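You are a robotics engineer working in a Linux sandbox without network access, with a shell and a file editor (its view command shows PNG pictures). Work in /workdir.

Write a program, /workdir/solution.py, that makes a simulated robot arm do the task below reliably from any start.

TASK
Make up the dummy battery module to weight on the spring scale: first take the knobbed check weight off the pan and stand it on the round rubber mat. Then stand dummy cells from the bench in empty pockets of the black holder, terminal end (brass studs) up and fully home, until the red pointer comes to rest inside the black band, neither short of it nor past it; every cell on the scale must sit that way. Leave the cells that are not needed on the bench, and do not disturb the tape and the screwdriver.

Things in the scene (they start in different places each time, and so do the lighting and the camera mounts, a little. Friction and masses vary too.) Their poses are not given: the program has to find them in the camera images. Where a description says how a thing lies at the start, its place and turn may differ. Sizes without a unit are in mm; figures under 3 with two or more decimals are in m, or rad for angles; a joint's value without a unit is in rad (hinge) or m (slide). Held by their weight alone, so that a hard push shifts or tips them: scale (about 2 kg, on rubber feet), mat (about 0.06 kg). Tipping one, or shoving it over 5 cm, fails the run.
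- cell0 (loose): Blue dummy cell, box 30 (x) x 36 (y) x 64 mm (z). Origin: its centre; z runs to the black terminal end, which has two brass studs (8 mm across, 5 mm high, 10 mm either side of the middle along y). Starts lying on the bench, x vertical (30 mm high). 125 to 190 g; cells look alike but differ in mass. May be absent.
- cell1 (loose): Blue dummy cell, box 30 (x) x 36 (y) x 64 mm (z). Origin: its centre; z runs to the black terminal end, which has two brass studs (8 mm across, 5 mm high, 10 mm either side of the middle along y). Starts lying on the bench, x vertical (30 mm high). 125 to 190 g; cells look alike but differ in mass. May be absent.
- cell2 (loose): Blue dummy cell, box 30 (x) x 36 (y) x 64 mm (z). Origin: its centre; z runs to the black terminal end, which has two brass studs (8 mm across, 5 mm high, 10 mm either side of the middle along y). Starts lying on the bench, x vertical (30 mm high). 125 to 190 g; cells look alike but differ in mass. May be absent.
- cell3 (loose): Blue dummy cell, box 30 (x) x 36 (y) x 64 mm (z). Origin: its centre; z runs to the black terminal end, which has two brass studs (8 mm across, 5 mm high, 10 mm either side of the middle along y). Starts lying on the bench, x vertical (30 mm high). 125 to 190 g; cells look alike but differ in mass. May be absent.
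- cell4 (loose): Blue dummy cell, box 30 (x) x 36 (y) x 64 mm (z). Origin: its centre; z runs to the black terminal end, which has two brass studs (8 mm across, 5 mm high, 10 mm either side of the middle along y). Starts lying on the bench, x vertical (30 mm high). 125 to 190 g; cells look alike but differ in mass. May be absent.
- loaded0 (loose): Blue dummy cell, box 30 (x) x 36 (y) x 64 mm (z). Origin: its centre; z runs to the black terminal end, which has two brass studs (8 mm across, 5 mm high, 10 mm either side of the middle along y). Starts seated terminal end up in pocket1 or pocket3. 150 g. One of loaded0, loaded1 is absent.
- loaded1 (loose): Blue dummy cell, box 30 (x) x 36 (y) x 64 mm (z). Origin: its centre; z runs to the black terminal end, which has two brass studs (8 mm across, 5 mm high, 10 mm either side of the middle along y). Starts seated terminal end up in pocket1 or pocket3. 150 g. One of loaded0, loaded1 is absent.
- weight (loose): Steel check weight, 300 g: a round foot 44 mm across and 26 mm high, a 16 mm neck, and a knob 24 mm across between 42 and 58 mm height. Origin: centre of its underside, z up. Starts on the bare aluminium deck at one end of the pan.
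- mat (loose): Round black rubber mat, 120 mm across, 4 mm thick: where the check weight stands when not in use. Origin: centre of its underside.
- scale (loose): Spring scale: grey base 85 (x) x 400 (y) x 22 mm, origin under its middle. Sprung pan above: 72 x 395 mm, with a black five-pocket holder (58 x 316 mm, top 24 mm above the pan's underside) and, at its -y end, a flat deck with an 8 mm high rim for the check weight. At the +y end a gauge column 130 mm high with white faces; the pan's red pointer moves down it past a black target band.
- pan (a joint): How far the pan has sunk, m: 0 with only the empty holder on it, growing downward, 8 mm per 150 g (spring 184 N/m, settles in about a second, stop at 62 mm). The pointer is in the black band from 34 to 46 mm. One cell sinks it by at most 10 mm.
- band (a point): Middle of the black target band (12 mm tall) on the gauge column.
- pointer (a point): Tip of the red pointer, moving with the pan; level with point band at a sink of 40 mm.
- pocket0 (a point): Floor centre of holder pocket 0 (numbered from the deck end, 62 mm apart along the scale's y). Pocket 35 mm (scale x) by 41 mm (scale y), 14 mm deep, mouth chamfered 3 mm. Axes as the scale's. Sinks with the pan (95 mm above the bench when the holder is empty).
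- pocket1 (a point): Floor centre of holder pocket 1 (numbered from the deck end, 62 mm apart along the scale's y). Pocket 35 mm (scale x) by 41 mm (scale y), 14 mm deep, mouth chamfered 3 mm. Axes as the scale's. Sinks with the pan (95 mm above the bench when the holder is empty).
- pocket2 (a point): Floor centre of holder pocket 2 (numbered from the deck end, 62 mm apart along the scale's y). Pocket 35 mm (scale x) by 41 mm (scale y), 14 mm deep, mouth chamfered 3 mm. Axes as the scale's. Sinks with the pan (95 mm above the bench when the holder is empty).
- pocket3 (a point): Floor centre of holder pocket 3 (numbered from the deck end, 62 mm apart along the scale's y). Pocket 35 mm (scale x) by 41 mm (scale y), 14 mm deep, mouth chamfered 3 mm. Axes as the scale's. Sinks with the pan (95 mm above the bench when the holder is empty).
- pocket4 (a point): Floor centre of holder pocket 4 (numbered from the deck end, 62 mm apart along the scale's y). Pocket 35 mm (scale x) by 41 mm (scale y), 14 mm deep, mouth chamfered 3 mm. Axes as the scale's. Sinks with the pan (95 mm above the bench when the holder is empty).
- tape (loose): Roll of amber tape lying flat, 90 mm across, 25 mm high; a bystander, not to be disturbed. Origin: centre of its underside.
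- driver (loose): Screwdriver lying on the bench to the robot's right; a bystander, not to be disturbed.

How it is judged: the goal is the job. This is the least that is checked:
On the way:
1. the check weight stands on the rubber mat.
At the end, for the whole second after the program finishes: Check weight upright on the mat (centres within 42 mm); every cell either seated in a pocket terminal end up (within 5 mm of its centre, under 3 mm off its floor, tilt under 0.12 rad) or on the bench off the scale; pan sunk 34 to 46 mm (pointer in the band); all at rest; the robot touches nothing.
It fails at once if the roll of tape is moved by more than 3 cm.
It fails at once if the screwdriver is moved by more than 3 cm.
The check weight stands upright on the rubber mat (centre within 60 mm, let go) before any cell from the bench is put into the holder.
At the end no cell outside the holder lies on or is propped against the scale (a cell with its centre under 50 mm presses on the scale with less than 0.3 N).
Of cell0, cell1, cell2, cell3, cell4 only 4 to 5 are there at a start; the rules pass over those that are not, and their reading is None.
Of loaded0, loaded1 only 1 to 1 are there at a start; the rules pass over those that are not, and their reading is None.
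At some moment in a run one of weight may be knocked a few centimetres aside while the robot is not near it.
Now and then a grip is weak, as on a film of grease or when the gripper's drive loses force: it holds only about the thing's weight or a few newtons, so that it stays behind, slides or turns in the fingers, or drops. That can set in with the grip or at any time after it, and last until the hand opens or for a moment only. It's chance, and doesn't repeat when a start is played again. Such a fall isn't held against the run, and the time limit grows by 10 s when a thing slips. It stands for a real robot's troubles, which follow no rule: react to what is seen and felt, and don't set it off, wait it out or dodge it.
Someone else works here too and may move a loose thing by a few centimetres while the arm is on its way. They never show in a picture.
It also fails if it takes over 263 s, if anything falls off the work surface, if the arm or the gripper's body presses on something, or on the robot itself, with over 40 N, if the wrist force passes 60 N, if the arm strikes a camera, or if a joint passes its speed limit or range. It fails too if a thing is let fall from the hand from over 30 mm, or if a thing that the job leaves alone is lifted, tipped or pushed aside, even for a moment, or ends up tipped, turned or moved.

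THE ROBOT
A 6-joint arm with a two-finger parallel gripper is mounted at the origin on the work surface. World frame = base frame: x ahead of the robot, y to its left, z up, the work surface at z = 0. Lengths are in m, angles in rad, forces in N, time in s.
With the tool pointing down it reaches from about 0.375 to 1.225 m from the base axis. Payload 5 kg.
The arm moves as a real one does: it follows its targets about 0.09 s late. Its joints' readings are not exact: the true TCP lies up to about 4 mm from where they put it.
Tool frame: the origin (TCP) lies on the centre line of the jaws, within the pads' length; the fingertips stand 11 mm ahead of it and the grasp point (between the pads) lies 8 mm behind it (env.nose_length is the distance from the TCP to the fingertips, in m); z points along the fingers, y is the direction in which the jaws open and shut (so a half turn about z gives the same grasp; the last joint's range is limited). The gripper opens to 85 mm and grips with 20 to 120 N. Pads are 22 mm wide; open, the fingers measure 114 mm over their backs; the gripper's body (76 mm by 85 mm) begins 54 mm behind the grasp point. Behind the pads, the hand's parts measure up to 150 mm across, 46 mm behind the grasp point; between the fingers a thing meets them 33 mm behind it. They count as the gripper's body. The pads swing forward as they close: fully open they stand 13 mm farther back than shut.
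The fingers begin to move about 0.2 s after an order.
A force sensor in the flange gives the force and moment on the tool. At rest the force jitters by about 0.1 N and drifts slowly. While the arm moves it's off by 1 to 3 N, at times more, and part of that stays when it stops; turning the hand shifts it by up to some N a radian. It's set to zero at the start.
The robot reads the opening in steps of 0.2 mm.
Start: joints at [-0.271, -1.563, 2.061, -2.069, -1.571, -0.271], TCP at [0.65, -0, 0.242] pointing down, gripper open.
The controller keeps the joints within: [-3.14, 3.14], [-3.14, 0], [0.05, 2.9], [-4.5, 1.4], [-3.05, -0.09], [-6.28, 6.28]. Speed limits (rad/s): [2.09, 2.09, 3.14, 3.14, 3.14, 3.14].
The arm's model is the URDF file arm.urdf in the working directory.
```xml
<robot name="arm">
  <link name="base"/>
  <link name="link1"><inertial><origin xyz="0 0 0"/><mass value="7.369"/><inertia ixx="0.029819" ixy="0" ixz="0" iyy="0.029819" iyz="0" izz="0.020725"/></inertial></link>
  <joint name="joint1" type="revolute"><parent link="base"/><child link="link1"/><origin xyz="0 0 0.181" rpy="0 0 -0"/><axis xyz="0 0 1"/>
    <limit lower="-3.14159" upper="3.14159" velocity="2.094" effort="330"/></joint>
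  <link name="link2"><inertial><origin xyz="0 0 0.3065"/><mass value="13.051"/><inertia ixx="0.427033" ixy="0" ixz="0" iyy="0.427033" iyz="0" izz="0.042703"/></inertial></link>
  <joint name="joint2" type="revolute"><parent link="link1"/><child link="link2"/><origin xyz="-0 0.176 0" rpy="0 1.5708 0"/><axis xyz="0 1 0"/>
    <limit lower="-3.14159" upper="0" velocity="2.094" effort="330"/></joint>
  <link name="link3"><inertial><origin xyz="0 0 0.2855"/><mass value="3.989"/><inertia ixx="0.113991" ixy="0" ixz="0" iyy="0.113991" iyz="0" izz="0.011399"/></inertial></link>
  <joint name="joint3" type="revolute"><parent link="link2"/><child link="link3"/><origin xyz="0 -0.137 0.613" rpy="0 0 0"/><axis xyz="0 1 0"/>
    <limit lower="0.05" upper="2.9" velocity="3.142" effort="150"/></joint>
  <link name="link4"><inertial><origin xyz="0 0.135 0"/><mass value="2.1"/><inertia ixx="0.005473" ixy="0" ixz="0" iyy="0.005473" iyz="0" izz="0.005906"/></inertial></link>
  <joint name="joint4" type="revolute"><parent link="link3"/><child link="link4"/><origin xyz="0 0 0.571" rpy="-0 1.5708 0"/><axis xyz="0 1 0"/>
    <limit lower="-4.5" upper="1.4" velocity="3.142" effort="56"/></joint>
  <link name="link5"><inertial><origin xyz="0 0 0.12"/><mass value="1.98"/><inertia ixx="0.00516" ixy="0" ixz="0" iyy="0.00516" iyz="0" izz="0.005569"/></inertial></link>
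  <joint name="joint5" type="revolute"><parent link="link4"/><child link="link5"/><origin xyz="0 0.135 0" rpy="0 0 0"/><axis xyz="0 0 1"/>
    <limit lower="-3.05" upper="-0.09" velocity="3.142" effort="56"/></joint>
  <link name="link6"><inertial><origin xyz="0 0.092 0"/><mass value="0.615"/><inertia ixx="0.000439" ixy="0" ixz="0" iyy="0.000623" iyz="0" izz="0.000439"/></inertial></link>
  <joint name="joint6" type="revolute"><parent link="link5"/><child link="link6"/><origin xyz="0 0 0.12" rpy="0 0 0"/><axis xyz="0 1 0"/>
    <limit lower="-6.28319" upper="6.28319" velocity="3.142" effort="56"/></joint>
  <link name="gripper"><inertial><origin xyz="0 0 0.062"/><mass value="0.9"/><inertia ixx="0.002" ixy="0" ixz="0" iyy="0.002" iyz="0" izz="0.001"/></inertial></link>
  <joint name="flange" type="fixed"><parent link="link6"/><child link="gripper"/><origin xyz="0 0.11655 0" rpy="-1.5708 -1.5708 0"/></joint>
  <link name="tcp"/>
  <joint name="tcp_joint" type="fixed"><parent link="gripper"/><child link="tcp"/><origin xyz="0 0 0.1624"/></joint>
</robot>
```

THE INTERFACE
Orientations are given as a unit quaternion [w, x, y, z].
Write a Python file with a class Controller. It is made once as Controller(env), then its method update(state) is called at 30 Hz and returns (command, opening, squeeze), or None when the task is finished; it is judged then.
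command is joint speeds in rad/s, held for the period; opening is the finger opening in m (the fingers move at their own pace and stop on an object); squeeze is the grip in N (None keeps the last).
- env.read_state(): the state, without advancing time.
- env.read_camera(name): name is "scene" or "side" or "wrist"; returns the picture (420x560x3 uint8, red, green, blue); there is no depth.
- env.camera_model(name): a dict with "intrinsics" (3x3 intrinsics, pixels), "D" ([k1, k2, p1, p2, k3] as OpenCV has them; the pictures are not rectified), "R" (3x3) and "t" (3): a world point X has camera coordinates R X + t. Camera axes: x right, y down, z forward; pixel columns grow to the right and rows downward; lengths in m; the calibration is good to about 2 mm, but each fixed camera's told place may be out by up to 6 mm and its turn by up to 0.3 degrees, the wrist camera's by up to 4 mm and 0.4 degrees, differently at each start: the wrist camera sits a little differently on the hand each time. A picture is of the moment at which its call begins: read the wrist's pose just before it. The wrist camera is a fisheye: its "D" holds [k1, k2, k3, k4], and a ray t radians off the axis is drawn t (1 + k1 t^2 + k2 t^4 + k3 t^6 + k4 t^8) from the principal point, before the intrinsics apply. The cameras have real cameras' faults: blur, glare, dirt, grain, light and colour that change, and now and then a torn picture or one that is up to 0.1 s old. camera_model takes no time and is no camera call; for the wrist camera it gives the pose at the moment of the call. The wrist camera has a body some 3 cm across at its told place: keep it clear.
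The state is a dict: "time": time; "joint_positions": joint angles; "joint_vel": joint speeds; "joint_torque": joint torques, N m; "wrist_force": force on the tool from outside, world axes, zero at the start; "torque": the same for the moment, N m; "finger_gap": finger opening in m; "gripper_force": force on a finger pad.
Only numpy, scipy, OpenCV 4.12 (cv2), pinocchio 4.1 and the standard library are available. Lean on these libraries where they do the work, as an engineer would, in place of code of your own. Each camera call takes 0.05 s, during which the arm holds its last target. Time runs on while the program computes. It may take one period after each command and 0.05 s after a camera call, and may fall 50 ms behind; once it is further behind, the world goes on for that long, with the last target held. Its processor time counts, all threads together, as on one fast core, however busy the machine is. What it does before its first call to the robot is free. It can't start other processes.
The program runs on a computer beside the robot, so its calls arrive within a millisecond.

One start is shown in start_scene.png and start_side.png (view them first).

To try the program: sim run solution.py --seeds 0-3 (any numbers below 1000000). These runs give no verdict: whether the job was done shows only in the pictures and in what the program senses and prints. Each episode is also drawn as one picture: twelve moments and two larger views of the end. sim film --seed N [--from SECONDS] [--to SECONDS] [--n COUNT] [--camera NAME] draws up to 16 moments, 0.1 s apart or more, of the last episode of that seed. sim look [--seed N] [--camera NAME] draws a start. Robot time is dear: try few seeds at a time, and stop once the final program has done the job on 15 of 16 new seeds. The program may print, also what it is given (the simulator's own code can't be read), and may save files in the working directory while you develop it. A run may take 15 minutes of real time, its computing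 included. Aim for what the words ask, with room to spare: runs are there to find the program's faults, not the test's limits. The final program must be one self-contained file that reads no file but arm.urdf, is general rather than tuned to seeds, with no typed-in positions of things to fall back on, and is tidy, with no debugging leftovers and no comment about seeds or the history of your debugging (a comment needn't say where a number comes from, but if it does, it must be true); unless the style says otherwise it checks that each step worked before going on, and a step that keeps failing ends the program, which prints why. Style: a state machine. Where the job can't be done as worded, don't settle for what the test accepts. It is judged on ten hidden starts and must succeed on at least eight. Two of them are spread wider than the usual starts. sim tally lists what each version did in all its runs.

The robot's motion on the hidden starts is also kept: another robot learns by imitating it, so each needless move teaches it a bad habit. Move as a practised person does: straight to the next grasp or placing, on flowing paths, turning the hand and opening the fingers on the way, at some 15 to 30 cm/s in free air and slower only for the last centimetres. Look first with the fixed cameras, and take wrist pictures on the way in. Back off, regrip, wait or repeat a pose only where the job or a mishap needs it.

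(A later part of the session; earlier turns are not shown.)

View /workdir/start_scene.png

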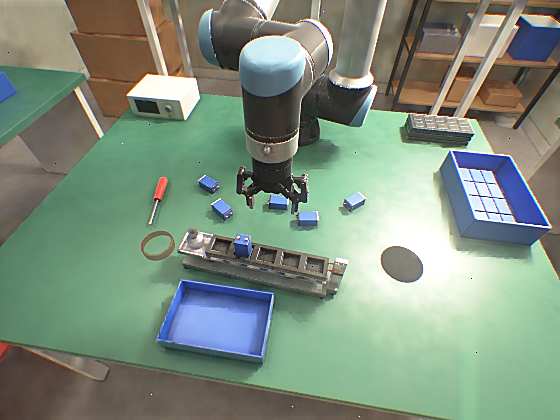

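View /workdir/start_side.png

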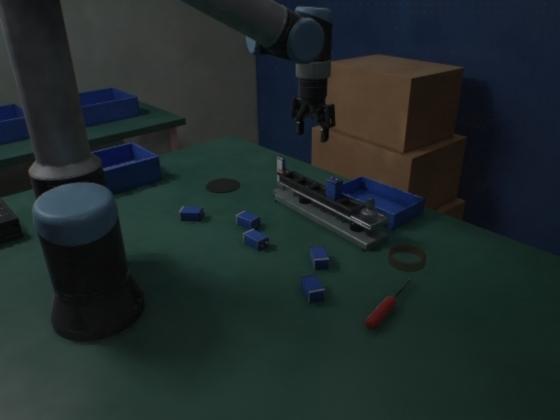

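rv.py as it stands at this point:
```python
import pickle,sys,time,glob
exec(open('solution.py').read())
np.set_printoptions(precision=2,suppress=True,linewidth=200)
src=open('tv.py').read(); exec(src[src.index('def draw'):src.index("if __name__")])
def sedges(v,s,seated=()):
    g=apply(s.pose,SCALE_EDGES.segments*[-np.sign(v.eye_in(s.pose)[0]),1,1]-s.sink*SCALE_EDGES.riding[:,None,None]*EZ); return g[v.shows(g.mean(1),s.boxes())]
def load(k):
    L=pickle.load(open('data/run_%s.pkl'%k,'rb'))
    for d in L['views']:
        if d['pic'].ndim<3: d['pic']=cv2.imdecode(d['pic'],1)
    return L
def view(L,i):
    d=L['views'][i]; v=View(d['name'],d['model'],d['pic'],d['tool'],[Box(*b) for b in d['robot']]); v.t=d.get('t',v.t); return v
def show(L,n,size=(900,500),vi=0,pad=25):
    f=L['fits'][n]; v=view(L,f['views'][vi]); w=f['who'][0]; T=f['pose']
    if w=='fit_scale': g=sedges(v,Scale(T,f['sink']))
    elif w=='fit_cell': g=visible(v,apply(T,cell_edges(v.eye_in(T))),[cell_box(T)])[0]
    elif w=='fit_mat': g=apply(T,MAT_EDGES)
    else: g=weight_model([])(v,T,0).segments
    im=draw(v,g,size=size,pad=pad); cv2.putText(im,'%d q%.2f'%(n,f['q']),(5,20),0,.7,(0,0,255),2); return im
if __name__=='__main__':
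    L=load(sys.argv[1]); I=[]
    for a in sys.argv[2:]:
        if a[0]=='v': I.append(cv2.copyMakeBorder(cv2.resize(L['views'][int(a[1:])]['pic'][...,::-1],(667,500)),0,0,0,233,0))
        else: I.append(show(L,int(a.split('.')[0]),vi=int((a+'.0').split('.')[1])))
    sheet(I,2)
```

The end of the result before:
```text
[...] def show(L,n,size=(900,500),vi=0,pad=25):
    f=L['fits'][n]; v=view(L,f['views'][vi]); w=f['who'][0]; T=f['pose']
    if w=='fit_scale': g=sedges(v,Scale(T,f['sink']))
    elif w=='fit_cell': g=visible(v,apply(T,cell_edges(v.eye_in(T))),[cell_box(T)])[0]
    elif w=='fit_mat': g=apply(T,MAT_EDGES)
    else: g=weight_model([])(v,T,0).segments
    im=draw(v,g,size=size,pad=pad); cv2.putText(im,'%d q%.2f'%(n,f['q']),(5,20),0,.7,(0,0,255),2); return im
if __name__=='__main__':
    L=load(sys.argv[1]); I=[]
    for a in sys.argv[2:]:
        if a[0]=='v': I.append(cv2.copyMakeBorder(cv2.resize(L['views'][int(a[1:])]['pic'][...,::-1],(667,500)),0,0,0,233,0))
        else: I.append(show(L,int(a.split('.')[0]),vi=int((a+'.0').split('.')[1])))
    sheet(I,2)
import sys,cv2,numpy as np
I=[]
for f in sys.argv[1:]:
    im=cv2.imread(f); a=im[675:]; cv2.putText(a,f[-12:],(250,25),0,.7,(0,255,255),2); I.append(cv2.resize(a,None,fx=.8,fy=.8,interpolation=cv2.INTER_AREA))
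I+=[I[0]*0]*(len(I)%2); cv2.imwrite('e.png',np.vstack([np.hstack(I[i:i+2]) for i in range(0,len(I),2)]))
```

```bash
cd /workdir && ls data data/old pics | head -80; cat tv.py | head -60; cat data/run_24339.txt | head -40; python3 rv.py 24339 v0 v1 v2 v3
```

View /workdir/z.png

```text
data:
old
old_23083.pkl
probe1.pkl
run_01527.pkl
run_01527.txt
run_17278.pkl
run_17278.txt
run_23083.pkl
run_23083.txt
run_24339.pkl
run_24339.txt
run_25262.pkl
run_25262.txt
run_26462.pkl
run_26462.txt
run_48104.pkl
run_48104.txt
start0_1333.pkl
start1_1332.pkl
start2_1330.pkl
start3_1331.pkl
start4_3186.pkl
start5_3183.pkl

data/old:
run_01527.pkl
run_01527.txt
run_17278.pkl
run_17278.txt
run_19730.pkl
run_19730.txt
run_23083.pkl
run_23083.txt
run_24339.pkl
run_24339.txt
run_25262.pkl
run_25262.txt
run_26462.pkl
run_26462.txt
run_48104.pkl
run_48104.txt
run_97168.pkl
run_97168.txt

pics:
film_11_0.png
film_11_1.png
film_11_2.png
film_15_2.png
film_15_3.png
film_15_4.png
film_15_5.png
film_18_6.png
film_18_7.png
film_18_8.png
film_7_2.png
film_8_2.png
look_1.png
look_2.png
look_3.png
look_4.png
look_5.png
look_6.png
look_7.png
part_0_2.png
part_1_2.png
import pickle,glob,time
exec(open('src/a_geom.py').read()+open('src/b_vision.py').read())
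np.set_printoptions(precision=4,suppress=True,linewidth=200)
m=pin.buildModelFromUrdf('arm.urdf'); md=m.createData()
def mk(name,model,pic,st):
    pin.framesForwardKinematics(m,md,np.array(st['joint_positions'])); T=md.oMf[m.getFrameId('tcp')].homogeneous.copy()
    rb=hand_boxes(T,st['finger_gap'])
    if name!='wrist': rb+=[box(T,(-48,48),(-48,48),(-340,-162))]
    v=View(name,model,pic,T,rb); v.pic=pic; return v
def draw(v,segs,k=4,pad=12,size=None):
    uv=v.project(segs); lo=np.maximum(uv.reshape(-1,2).min(0)-pad,0).astype(int); hi=np.minimum(uv.reshape(-1,2).max(0)+pad,[560,420]).astype(int)
    if size: k=min(size[0]/(hi-lo)[0],size[1]/(hi-lo)[1])
    im=(np.clip(v.shade[lo[1]:hi[1],lo[0]:hi[0],::-1]*165,0,255)).astype(np.uint8); im=cv2.resize(im,None,fx=k,fy=k,interpolation=cv2.INTER_CUBIC)
    for a,b in uv:
        a,b=a*.75+b*.25,a*.25+b*.75
        cv2.line(im,tuple((((a-lo+.5)*k-.5)*16).astype(int)),tuple((((b-lo+.5)*k-.5)*16).astype(int)),(0,255,255),1,cv2.LINE_AA,4)
    if size:
        o=np.zeros((size[1],size[0],3),np.uint8); im=im[:size[1],:size[0]]; o[:im.shape[0],:im.shape[1]]=im; im=o
    return im
def sedges(v,s,seated=()):
    g=np.concatenate([apply(s.pose,BASE_EDGES),apply(s.pan,PAN_EDGES)]); return g[v.shows(g.mean(1),s.boxes()+[cell_box(s.seat(p)) for p in seated])]
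def sheet(I,n,f='z.png'):
    I=I+[I[0]*0]*(-len(I)%n); cv2.imwrite(f,np.vstack([np.hstack(I[i:i+n]) for i in range(0,len(I),n)]))
def desc(s): return np.r_[s.pose[:3,3]*1e3,pin.log3(s.pose[:3,:3])/DEG,s.sink*1e3].round(1)
if __name__=='__main__':
  I=[]
  for f in sorted(glob.glob('data/start*.pkl')):
    d=pickle.load(open(f,'rb')); t=time.process_time()
    V=[mk(n,d[n][0],d[n][1][0],d['st']) for n in ('wrist','scene','side')]; t1=time.process_time()
    off,q=fit_mount(V[0],d['st']['finger_gap']); V[0].correct(off); print('mount',off*1e3,q,[v.grain for v in V])
    s,q=find_scale(V,.024); t2=time.process_time(); print(desc(s),q)
    for v in V:
        s1,q=fit_scale([v],s,(),freedom((4,4,2),(.2,.2,.6))); print('  ',desc(s1),round(q,2))
        if v.wrist: I.append(draw(v,sedges(v,s1),size=(1100,330))); sw=s1
    t3=time.process_time(); w=locate_weight(V[:1],sw.deck(),.018); t4=time.process_time(); print('  w',apply(np.linalg.inv(sw.deck()),w.pose[:3,3])*1e3,w.quality)
    I[-1]=np.hstack([I[-1],draw(V[0],weight_model([])(V[0],w.pose,0)[0],size=(330,330)),draw(V[0],apply(V[0].tool,pad_edges(.0854)[:11]),size=(330,330))])
    mat=find_mat(V); t5=time.process_time(); print('  mat',mat[:3,3],[(fit_mat([v],mat,6).pose[:2,3],round(fit_mat([v],mat,6).quality,2)) for v in V],np.diff([t,t1,t2,t3,t4,t5]))
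  sheet(I,1)
  0.00    fit#0 fit_mount/first_look [0] q=0.93 [648.    1.7 243.8] d [-2.   1.7  1.5] 0.0deg 
  0.00    fit#9 fit_scale/first_look [0] q=0.52 [983.1 -37.1  -1.9] d [-10.    0.3  -0.7] 0.3deg sink 24.0
  0.00    fit#10 fit_scale/first_look [1] q=0.35 [992.1 -37.7  -2.4] d [ 9.  -0.6 -0.4] 0.0deg sink 24.0
  0.00    fit#11 fit_scale/first_look [2] q=0.12 [986.4 -39.2   0.7] d [ 3.3 -2.1  2.6] 0.0deg sink 24.0
  0.00    fit#12 fit_mat/first_look [0, 1, 2] q=0.73 [467.2 378.9   0. ] d [-2.8 -1.1  0. ] 0.0deg 
  0.00    fit#13 locate_weight/first_look [0, 1, 2] q=0.14 [ 964.6 -254.3   63.5] d [ 0.4 -0.2  0.2] 0.0deg 
  0.00 ## 0.0 s: the scale, the weight or the mat was not found
  0.61 > first_look seated [] cells  
  0.61    fit#14 fit_mount/first_look [3] q=0.94 [648.    1.7 243.9] d [-2.1  1.7  1.5] 0.0deg 
  0.61    fit#23 fit_scale/first_look [3] q=0.53 [983.1 -37.2  -2. ] d [-10.    0.1  -0.7] 0.3deg sink 24.0
  0.61    fit#24 fit_scale/first_look [4] q=0.35 [991.9 -37.8  -2.5] d [ 8.8 -0.5 -0.5] 0.0deg sink 24.0
  0.61    fit#25 fit_scale/first_look [5] q=0.12 [986.3 -39.2   0.6] d [ 3.1 -2.   2.6] 0.0deg sink 24.0
  0.61    fit#26 fit_mat/first_look [3, 4, 5] q=0.74 [467.4 378.8   0. ] d [-2.6 -1.2  0. ] 0.0deg 
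  0.61    fit#27 locate_weight/first_look [3, 4, 5] q=0.15 [ 965.5 -254.9   63.5] d [-0.2 -0.7  0.3] 0.0deg 
  0.61 ## 0.6 s: the scale, the weight or the mat was not found
  1.18 > first_look seated [] cells  
  1.18    fit#28 fit_mount/first_look [6] q=0.93 [648.    1.7 243.8] d [-2.   1.7  1.4] 0.0deg 
  1.18    fit#37 fit_scale/first_look [6] q=0.52 [983.1 -37.5  -2. ] d [-10.   -0.   -0.7] 0.4deg sink 24.0
  1.18    fit#38 fit_scale/first_look [7] q=0.35 [991.8 -37.9  -2.5] d [ 8.7 -0.4 -0.6] 0.0deg sink 24.0
  1.18    fit#39 fit_scale/first_look [8] q=0.12 [986.2 -39.3   0.7] d [ 3.1 -1.9  2.6] 0.0deg sink 24.0
  1.18    fit#40 fit_mat/first_look [6, 7, 8] q=0.74 [467.4 378.7   0. ] d [-2.6 -1.3  0. ] 0.0deg 
  1.18    fit#41 locate_weight/first_look [6, 7, 8] q=0.14 [ 965.5 -253.    63.4] d [-0.2 -0.   0.1] 0.0deg 
  1.18 ## 1.2 s: the scale, the weight or the mat was not found
  1.72 > first_look seated [] cells  
  1.72    fit#42 fit_mount/first_look [9] q=0.93 [648.    1.7 243.8] d [-2.   1.7  1.4] 0.0deg 
  1.72    fit#51 fit_scale/first_look [9] q=0.53 [983.1 -37.2  -1.9] d [-10.    0.1  -0.7] 0.3deg sink 24.0
  1.72    fit#52 fit_scale/first_look [10] q=0.35 [992.1 -37.8  -2.5] d [ 9.  -0.6 -0.6] 0.0deg sink 24.0
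  1.72    fit#53 fit_scale/first_look [11] q=0.12 [986.4 -39.3   0.7] d [ 3.3 -2.1  2.6] 0.0deg sink 24.0
  1.72    fit#54 fit_mat/first_look [9, 10, 11] q=0.74 [467.2 378.9   0. ] d [-2.8 -1.1  0. ] 0.0deg 
  1.72    fit#55 locate_weight/first_look [9, 10, 11] q=0.14 [ 965.3 -252.8   63.4] d [-0.4 -0.1  0.1] 0.0deg 
  1.72 ## 1.7 s: the scale, the weight or the mat was not found
  2.31 > first_look seated [] cells  
  2.31    fit#56 fit_mount/first_look [12] q=0.93 [648.    1.7 243.8] d [-2.   1.7  1.4] 0.0deg 
  2.31    fit#65 fit_scale/first_look [12] q=0.53 [983.2 -37.4  -1.9] d [-9.9 -0.  -0.7] 0.3deg sink 24.0
  2.31    fit#66 fit_scale/first_look [13] q=0.36 [992.1 -37.9  -2.6] d [ 9.  -0.5 -0.7] 0.0deg sink 24.0
  2.31    fit#67 fit_scale/first_look [14] q=0.12 [986.4 -39.4   0.7] d [ 3.2 -2.   2.5] 0.0deg sink 24.0
  2.31    fit#68 fit_mat/first_look [12, 13, 14] q=0.74 [467.1 378.9   0. ] d [-2.9 -1.1  0. ] 0.0deg 
  2.31    fit#69 locate_weight/first_look [12, 13, 14] q=0.15 [ 965.4 -255.    63.7] d [-0.2 -0.6  0.4] 0.0deg 
  2.31 ## 2.3 s: the scale, the weight or the mat was not found
  2.86 > first_look seated [] cells
```

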